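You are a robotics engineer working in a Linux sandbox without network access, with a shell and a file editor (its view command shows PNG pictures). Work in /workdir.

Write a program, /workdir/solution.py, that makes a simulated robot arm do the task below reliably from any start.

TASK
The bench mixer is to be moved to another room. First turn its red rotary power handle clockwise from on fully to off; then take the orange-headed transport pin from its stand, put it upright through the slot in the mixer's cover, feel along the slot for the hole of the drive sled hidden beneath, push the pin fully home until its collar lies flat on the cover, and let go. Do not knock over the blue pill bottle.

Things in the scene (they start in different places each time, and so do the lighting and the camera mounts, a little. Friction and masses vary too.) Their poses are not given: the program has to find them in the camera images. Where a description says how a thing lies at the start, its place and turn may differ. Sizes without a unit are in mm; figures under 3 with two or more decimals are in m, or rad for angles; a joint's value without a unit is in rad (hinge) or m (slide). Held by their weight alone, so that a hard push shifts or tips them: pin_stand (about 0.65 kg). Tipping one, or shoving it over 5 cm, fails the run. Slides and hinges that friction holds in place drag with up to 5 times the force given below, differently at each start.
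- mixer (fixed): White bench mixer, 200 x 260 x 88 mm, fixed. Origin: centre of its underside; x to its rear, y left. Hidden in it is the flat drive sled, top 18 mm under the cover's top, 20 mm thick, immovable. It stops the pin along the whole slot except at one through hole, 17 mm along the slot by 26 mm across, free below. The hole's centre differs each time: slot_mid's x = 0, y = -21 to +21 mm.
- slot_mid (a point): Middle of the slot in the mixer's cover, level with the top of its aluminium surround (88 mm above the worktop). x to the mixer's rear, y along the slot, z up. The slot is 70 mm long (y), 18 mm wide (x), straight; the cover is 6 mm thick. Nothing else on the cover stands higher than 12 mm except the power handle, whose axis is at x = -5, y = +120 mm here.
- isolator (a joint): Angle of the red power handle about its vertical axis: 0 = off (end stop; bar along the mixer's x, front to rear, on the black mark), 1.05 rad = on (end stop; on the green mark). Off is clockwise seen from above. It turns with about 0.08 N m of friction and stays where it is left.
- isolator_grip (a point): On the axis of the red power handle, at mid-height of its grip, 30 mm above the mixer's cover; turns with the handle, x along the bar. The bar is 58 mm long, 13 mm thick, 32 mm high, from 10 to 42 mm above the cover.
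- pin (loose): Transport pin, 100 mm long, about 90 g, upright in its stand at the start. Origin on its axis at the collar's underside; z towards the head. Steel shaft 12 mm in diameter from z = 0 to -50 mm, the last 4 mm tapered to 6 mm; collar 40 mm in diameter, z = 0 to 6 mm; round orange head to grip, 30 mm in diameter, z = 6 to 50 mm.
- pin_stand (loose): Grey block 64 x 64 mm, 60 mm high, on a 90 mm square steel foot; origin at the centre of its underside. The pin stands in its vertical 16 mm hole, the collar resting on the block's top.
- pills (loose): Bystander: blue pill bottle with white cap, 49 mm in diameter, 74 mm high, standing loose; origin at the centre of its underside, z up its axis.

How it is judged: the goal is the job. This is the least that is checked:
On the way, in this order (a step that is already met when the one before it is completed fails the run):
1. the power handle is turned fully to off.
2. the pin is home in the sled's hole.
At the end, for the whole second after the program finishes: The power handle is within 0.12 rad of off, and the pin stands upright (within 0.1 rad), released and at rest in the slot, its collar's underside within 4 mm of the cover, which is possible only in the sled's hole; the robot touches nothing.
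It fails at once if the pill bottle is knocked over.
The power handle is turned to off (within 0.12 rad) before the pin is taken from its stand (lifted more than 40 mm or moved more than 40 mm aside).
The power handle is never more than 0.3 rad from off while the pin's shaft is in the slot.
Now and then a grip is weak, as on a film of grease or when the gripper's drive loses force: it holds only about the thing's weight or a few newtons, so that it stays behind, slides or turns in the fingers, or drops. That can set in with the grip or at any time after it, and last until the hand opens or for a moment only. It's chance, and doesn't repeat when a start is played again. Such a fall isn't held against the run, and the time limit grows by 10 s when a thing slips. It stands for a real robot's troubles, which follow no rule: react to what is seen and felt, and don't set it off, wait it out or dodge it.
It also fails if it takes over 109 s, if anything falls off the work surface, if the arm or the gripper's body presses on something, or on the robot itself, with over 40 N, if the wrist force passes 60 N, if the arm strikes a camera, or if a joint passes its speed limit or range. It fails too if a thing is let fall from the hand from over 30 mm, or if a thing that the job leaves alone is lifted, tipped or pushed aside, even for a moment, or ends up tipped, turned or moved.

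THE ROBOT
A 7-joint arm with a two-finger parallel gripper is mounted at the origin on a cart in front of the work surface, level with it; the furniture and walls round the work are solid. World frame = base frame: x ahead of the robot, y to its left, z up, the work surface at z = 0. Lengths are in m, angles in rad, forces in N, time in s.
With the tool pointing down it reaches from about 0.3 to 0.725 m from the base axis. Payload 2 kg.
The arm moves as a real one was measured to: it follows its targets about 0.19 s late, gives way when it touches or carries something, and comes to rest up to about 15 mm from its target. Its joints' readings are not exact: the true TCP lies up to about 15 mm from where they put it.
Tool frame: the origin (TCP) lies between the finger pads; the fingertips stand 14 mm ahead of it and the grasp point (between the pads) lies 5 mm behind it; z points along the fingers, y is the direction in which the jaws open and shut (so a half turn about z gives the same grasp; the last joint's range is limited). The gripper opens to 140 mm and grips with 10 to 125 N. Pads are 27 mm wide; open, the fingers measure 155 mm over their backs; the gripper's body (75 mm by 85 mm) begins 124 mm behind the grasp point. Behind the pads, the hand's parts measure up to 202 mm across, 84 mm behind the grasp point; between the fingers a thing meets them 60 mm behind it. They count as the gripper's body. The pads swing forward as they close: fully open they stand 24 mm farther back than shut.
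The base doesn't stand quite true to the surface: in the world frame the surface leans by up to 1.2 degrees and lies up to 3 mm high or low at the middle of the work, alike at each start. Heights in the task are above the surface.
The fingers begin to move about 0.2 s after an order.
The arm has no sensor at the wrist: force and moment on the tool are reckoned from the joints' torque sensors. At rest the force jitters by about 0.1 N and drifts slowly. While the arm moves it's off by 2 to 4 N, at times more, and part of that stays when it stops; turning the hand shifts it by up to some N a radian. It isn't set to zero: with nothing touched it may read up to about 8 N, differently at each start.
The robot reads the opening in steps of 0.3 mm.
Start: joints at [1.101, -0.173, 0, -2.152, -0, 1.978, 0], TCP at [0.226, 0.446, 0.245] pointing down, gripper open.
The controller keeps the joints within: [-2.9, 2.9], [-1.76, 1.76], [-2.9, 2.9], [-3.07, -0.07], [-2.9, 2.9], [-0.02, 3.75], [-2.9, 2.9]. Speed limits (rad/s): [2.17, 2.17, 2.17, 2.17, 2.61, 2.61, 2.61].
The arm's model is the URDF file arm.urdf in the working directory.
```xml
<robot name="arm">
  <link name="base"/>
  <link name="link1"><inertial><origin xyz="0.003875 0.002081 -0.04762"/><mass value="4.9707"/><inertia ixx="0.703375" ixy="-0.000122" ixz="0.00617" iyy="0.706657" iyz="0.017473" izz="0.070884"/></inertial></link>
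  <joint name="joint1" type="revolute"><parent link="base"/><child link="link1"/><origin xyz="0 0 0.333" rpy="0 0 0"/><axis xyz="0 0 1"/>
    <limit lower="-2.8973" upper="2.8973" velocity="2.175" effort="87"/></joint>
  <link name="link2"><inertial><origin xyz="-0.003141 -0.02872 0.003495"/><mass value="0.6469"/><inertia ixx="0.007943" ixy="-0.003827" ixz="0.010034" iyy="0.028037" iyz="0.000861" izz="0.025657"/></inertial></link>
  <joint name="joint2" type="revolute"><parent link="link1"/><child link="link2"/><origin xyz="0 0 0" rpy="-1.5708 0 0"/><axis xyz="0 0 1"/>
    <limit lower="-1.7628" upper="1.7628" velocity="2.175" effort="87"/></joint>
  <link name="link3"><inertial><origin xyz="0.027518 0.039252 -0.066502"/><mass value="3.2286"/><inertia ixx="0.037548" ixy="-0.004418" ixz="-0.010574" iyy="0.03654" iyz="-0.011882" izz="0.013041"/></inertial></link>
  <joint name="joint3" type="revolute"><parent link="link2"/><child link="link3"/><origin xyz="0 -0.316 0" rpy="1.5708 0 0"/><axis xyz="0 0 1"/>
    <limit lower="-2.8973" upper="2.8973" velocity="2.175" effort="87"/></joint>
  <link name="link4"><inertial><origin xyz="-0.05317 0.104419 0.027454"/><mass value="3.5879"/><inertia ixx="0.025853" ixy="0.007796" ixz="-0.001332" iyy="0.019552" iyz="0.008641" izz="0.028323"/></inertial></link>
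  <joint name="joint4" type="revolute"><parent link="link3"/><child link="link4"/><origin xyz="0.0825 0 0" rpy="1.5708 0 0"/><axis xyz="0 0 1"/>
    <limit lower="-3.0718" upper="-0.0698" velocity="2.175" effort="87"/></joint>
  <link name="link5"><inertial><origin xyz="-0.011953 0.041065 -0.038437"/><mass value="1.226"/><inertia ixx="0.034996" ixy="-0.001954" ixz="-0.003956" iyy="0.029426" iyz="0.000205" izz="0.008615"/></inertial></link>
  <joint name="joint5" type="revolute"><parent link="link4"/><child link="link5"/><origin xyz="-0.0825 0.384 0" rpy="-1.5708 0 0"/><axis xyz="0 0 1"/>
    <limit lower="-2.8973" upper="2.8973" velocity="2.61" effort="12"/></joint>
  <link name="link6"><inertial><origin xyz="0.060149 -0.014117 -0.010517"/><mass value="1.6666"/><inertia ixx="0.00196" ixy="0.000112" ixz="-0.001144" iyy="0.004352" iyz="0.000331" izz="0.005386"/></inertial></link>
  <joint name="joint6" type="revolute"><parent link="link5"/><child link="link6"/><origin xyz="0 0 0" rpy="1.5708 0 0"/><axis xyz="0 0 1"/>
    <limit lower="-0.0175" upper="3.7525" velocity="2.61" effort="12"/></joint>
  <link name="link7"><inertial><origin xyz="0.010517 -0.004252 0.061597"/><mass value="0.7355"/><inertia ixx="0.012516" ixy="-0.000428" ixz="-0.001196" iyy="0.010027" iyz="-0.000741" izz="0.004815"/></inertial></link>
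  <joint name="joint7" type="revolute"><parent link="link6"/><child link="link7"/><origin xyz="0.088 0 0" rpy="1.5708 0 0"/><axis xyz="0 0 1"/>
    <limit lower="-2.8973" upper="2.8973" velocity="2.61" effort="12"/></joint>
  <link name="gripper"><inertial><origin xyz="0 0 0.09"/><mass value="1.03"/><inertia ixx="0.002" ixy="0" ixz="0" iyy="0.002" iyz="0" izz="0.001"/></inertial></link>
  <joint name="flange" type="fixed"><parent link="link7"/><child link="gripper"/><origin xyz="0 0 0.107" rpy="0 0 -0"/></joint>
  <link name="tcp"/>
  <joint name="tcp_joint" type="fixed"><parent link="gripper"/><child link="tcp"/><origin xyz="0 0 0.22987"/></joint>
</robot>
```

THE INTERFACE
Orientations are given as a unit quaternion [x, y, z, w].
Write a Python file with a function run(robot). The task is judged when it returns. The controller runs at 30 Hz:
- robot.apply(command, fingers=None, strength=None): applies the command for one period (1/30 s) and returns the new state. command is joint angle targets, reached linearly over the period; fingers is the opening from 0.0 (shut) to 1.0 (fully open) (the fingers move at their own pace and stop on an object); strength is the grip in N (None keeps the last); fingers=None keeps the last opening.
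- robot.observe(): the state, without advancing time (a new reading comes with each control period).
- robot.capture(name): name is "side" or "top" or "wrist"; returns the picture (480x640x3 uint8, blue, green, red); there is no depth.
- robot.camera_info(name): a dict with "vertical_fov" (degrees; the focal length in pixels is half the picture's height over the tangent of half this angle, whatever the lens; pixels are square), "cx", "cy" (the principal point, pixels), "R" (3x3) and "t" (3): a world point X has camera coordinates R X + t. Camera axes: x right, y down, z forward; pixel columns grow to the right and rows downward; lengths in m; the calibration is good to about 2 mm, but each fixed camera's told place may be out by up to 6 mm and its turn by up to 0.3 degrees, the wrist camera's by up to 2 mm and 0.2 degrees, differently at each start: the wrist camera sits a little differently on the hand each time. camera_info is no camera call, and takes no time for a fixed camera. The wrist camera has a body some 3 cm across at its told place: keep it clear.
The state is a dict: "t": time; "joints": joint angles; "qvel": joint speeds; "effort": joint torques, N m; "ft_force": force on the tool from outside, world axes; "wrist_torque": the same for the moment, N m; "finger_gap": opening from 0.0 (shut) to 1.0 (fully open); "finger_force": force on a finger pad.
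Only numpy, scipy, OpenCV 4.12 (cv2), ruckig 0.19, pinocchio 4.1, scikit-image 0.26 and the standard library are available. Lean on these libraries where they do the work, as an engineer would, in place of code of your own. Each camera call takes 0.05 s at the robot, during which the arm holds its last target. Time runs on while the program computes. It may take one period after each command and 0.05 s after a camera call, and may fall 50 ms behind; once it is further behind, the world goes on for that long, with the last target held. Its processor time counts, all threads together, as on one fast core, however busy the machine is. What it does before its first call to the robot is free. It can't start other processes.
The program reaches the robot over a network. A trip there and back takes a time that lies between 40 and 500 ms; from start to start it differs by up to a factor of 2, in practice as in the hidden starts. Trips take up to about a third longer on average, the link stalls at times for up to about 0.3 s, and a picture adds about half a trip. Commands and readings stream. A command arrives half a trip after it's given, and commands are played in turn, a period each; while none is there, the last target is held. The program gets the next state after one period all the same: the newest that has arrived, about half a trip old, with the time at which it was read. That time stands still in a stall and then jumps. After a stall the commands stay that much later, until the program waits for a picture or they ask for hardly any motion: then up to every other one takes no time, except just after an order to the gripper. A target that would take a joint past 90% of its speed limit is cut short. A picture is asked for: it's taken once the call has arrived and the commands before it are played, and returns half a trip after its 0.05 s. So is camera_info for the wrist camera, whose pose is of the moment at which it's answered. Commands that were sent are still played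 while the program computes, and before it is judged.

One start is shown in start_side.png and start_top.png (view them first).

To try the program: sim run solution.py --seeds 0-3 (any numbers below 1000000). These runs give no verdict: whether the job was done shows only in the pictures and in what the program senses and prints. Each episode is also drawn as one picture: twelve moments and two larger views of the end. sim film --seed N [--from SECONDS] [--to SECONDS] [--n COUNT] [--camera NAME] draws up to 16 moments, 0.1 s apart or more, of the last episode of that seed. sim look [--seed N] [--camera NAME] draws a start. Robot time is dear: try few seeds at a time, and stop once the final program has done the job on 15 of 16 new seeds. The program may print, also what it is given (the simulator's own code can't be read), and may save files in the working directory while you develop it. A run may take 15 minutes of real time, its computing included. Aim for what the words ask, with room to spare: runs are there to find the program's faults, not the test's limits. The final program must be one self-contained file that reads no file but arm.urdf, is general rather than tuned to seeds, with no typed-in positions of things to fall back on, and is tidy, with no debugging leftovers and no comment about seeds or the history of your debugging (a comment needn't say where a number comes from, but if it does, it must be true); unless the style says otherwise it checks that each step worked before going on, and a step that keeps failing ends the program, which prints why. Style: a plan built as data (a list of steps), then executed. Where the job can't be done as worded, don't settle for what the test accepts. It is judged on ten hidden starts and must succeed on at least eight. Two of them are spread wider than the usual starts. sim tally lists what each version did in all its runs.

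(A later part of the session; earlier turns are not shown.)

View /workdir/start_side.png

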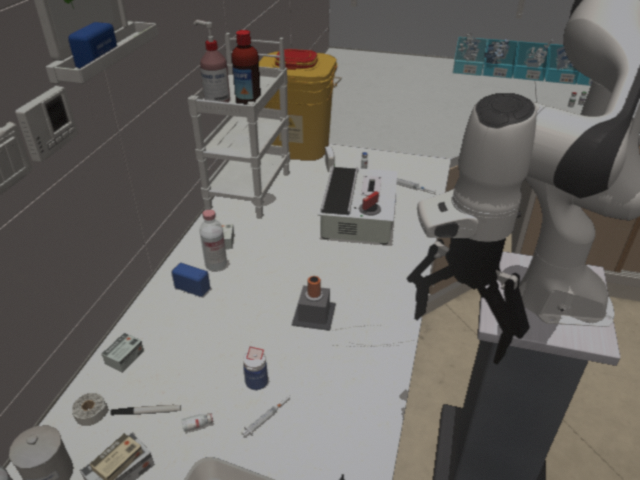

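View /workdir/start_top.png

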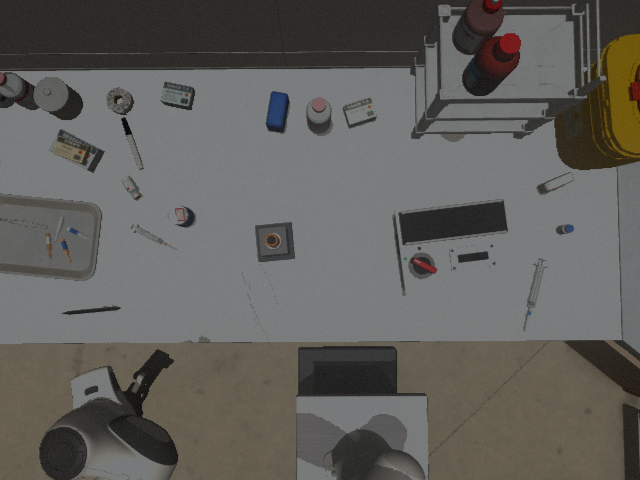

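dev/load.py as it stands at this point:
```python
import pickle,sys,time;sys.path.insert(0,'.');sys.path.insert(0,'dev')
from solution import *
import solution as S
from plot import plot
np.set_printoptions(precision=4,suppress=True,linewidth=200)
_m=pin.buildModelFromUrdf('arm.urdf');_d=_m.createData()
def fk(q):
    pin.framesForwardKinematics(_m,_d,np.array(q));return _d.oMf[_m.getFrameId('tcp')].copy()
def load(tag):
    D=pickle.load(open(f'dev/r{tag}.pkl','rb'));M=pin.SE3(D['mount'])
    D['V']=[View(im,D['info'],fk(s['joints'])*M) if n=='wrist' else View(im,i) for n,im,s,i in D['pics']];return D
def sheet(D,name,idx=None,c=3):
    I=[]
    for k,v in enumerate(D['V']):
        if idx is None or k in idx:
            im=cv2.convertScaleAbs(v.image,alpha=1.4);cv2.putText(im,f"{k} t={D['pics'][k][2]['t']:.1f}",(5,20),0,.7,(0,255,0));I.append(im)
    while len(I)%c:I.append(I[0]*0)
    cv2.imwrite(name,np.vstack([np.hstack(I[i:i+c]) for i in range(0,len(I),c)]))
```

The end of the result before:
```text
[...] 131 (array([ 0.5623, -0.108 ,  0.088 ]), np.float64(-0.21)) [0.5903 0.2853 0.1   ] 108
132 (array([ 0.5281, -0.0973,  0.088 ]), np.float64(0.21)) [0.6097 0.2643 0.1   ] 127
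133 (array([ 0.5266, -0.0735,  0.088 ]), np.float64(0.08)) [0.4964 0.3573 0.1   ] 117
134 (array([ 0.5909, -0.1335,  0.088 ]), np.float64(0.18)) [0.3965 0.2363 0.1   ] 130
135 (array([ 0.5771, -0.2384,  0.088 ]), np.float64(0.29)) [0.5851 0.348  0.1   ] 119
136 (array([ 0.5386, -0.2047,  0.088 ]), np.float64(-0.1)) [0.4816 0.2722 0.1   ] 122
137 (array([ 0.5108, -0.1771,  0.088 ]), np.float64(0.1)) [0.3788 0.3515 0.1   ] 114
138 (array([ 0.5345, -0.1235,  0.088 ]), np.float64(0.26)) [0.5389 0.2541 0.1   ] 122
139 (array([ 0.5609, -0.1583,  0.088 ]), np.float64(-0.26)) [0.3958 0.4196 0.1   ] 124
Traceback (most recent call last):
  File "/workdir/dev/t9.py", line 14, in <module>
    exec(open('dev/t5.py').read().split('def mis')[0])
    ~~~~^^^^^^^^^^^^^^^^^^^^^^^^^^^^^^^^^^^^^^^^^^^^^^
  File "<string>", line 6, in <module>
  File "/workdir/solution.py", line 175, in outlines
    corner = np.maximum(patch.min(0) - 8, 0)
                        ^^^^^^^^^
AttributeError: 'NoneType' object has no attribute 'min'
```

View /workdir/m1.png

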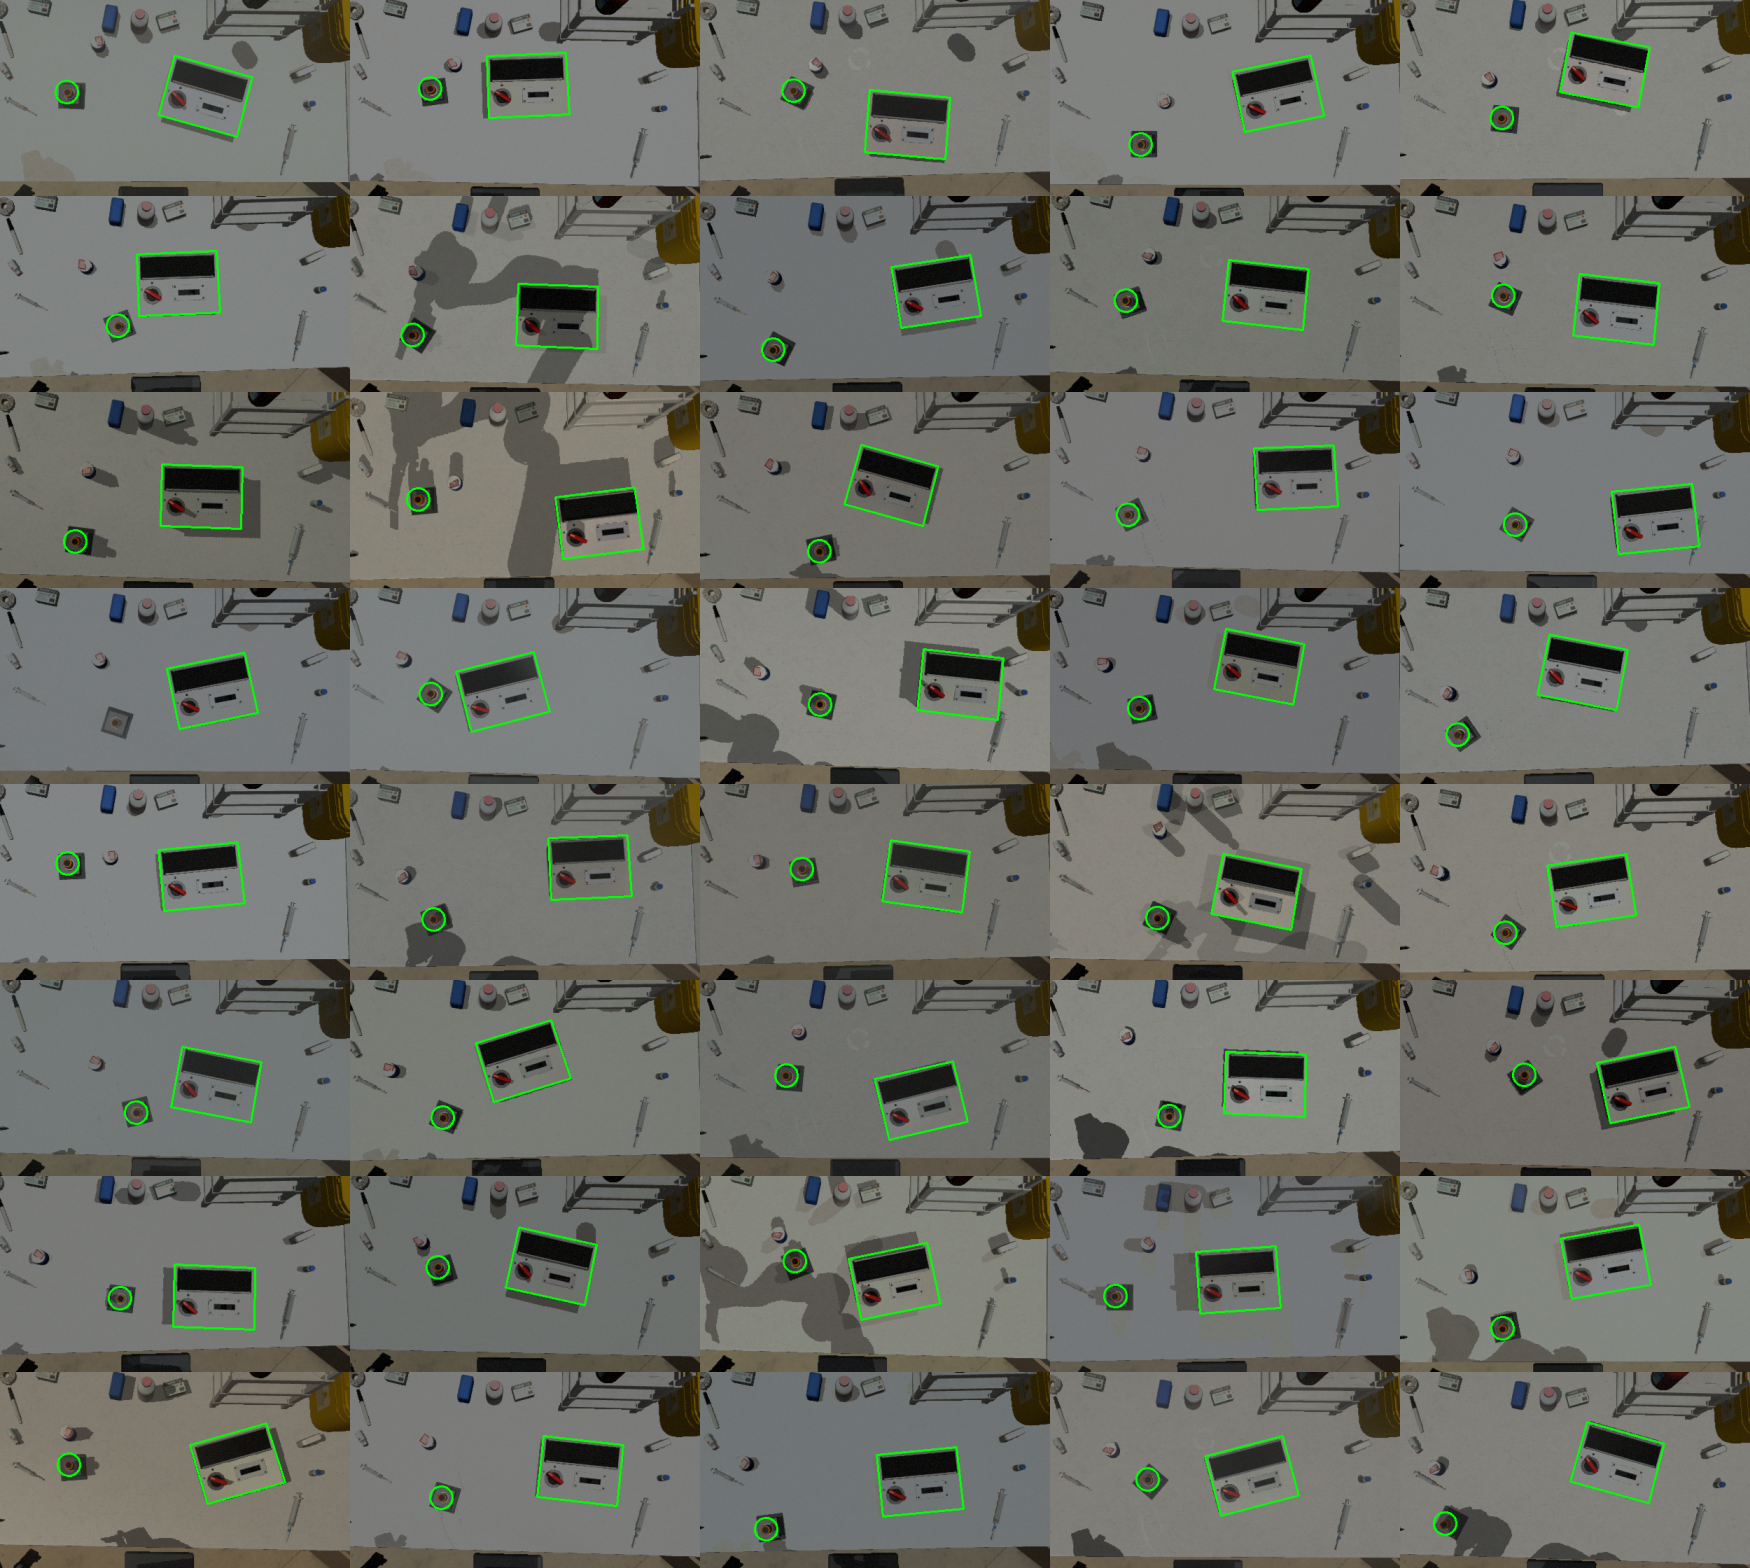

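```bash
cd /workdir; cat > dev/t13.py <<'E'
from load import *
info=load('dropH')['pics'][0][3];out=[]
S.ORANGE=(6,20,50,16)
for s in range(100,140):
    v=View(cv2.imread(f'dev/tops/{s}.png'),info);p=spot_pin(v,.1);m=spot_mixer(v);h=cv2.cvtColor(cv2.GaussianBlur(v.image,(0,0),.8),cv2.COLOR_BGR2HSV).astype(float)
    P=patch_near(v,S.ORANGE,p,.03);R=patch_near(v,(-7,5,50,16),m.act(HANDLE_AXIS+.03*Z),.03);f=lambda P:(np.percentile(h[P[:,1],P[:,0],1],[50,90]).round(),np.percentile(h[P[:,1],P[:,0],1]*h[P[:,1],P[:,0],2]/255,[50,90]).round())
    print(s,p[:2],len(P),f(P),f(R),'table',np.median(h[110:300,300:330].reshape(-1,3),0))
    if s in(115,116,125,138,106,130):c=v.project(p).astype(int);out.append(cv2.resize(v.image[c[1]-25:c[1]+25,c[0]-25:c[0]+25],None,fx=5,fy=5))
cv2.imwrite('m1.png',np.hstack(out))
E
python3 dev/t13.py
```

View /workdir/m1.png

```text
100 [0.5862 0.3525] 139 (array([117., 142.]), array([42., 58.])) (array([136., 167.]), array([56., 82.])) table [ 60.   8. 133.]
101 [0.5979 0.3101] 152 (array([178., 222.]), array([57., 84.])) (array([211., 227.]), array([ 68., 106.])) table [ 60.   4. 131.]
102 [0.5927 0.2674] 136 (array([136., 168.]), array([47., 68.])) (array([150., 182.]), array([53., 77.])) table [ 30.   8. 128.]
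103 [0.4205 0.2745] 145 (array([162., 205.]), array([52., 77.])) (array([205., 222.]), array([ 69., 107.])) table [ 50.   6. 131.]
104 [0.5043 0.2402] 158 (array([177., 214.]), array([60., 94.])) (array([206., 219.]), array([58., 98.])) table [ 35.  12. 132.]
105 [0.4669 0.1872] 130 (array([143., 182.]), array([51., 72.])) (array([181., 203.]), array([68., 94.])) table [ 80.   6. 131.]
106 [0.4362 0.3627] 162 (array([194., 233.]), array([48., 87.])) (array([213., 233.]), array([49., 89.])) table [ 30.  12. 132.]
107 [0.39   0.3285] 153 (array([182., 224.]), array([49., 73.])) (array([213., 234.]), array([57., 95.])) table [ 98.   9. 115.]
108 [0.5482 0.3248] 152 (array([171., 219.]), array([50., 75.])) (array([216., 229.]), array([67., 98.])) table [ 36.  13. 116.]
109 [0.5626 0.2377] 145 (array([160., 204.]), array([53., 76.])) (array([193., 216.]), array([62., 97.])) table [ 30.  10. 124.]
110 [0.4056 0.3232] 162 (array([198., 231.]), array([54., 80.])) (array([220., 235.]), array([66., 93.])) table [ 27.  20. 115.]
111 [0.5379 0.347 ] 182 (array([192., 231.]), array([62., 99.])) (array([204., 228.]), array([ 74., 110.])) table [ 22.  30. 137.]
112 [0.375  0.1837] 151 (array([183., 222.]), array([50., 77.])) (array([219., 233.]), array([65., 95.])) table [ 24.  18. 116.]
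113 [0.489  0.3148] 127 (array([131., 163.]), array([45., 61.])) (array([161., 192.]), array([57., 88.])) table [ 60.   2. 122.]
114 [ 0.2857 -0.5607] 204 (array([67., 88.]), array([23., 26.])) (array([205., 228.]), array([ 70., 104.])) table [ 98.   8. 124.]
115 [0.4534 0.197 ] 99 (array([ 93., 114.]), array([36., 44.])) (array([201., 222.]), array([65., 99.])) table [ 99.5  10.  124. ]
116 [0.5439 0.308 ] 143 (array([125., 155.]), array([42., 61.])) (array([153., 174.]), array([61., 84.])) table [ 90.   8. 129.]
117 [ 0.2825 -0.5648] 234 (array([79., 93.]), array([29., 37.])) (array([212., 233.]), array([60., 96.])) table [ 30.  13. 137.]
118 [0.4972 0.2814] 140 (array([175., 215.]), array([51., 70.])) (array([218., 229.]), array([62., 96.])) table [ 90.   5. 113.]
119 [0.4128 0.3779] 151 (array([153., 187.]), array([44., 70.])) (array([192., 210.]), array([66., 99.])) table [ 40.   6. 128.]
120 [0.6291 0.3523] 149 (array([159., 211.]), array([50., 78.])) (array([193., 211.]), array([ 71., 101.])) table [ 90.   6. 133.]
121 [0.4491 0.2984] 133 (array([145., 172.]), array([48., 66.])) (array([153., 185.]), array([49., 79.])) table [ 38.   8. 121.]
122 [0.6099 0.2419] 125 (array([125., 151.]), array([41., 56.])) (array([142., 170.]), array([51., 76.])) table [ 26.  17. 117.]
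123 [0.4543 0.2216] 141 (array([185., 221.]), array([51., 76.])) (array([216., 230.]), array([ 77., 111.])) table [ 23.  21. 133.]
124 [0.4076 0.2275] 152 (array([164., 211.]), array([54., 87.])) (array([204., 222.]), array([ 71., 102.])) table [ 24.  18. 132.]
125 [0.4597 0.1302] 114 (array([114., 139.]), array([38., 52.])) (array([142., 168.]), array([49., 74.])) table [ 90.  11. 120.]
126 [ 0.2388 -0.5603] 209 (array([101., 118.]), array([17., 20.])) (array([213., 231.]), array([ 67., 101.])) table [ 43.  13. 122.]
127 [0.5756 0.2918] 146 (array([157., 187.]), array([47., 70.])) (array([160., 192.]), array([55., 82.])) table [ 38.   9. 112.]
128 [0.4469 0.1836] 140 (array([174., 209.]), array([63., 96.])) (array([206., 219.]), array([ 70., 105.])) table [ 30.   9. 135.]
129 [0.5802 0.1696] 140 (array([181., 216.]), array([50., 72.])) (array([214., 233.]), array([58., 88.])) table [ 21.  18. 114.]
130 [0.4926 0.1819] 118 (array([148., 179.]), array([50., 68.])) (array([188., 210.]), array([62., 89.])) table [ 45.   6. 122.]
131 [0.5914 0.2853] 143 (array([181., 222.]), array([49., 69.])) (array([217., 231.]), array([58., 92.])) table [ 68.   9. 112.]
132 [0.6097 0.2643] 154 (array([191., 227.]), array([60., 89.])) (array([214., 233.]), array([ 73., 108.])) table [ 24.  23. 121.]
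133 [0.4975 0.3562] 143 (array([137., 161.]), array([43., 60.])) (array([164., 200.]), array([57., 87.])) table [25. 14. 93.]
134 [0.3954 0.2363] 164 (array([178., 214.]), array([58., 87.])) (array([163., 202.]), array([65., 99.])) table [ 45.  13. 134.]
135 [0.5851 0.3469] 164 (array([141., 177.]), array([42., 70.])) (array([198., 222.]), array([ 71., 104.])) table [ 20.  37. 129.]
136 [0.4805 0.2722] 127 (array([124., 155.]), array([45., 60.])) (array([205., 222.]), array([ 67., 101.])) table [ 45.   4. 124.]
137 [0.3788 0.3526] 156 (array([162., 216.]), array([44., 69.])) (array([203., 224.]), array([62., 93.])) table [ 95.  13. 118.]
138 [0.5388 0.2541] 123 (array([118., 144.]), array([40., 57.])) (array([135., 165.]), array([54., 79.])) table [ 23.  12. 127.]
139 [0.3947 0.4197] 146 (array([138., 162.]), array([33., 47.])) (array([178., 202.]), array([59., 93.])) table [ 25.  12. 128.]
```

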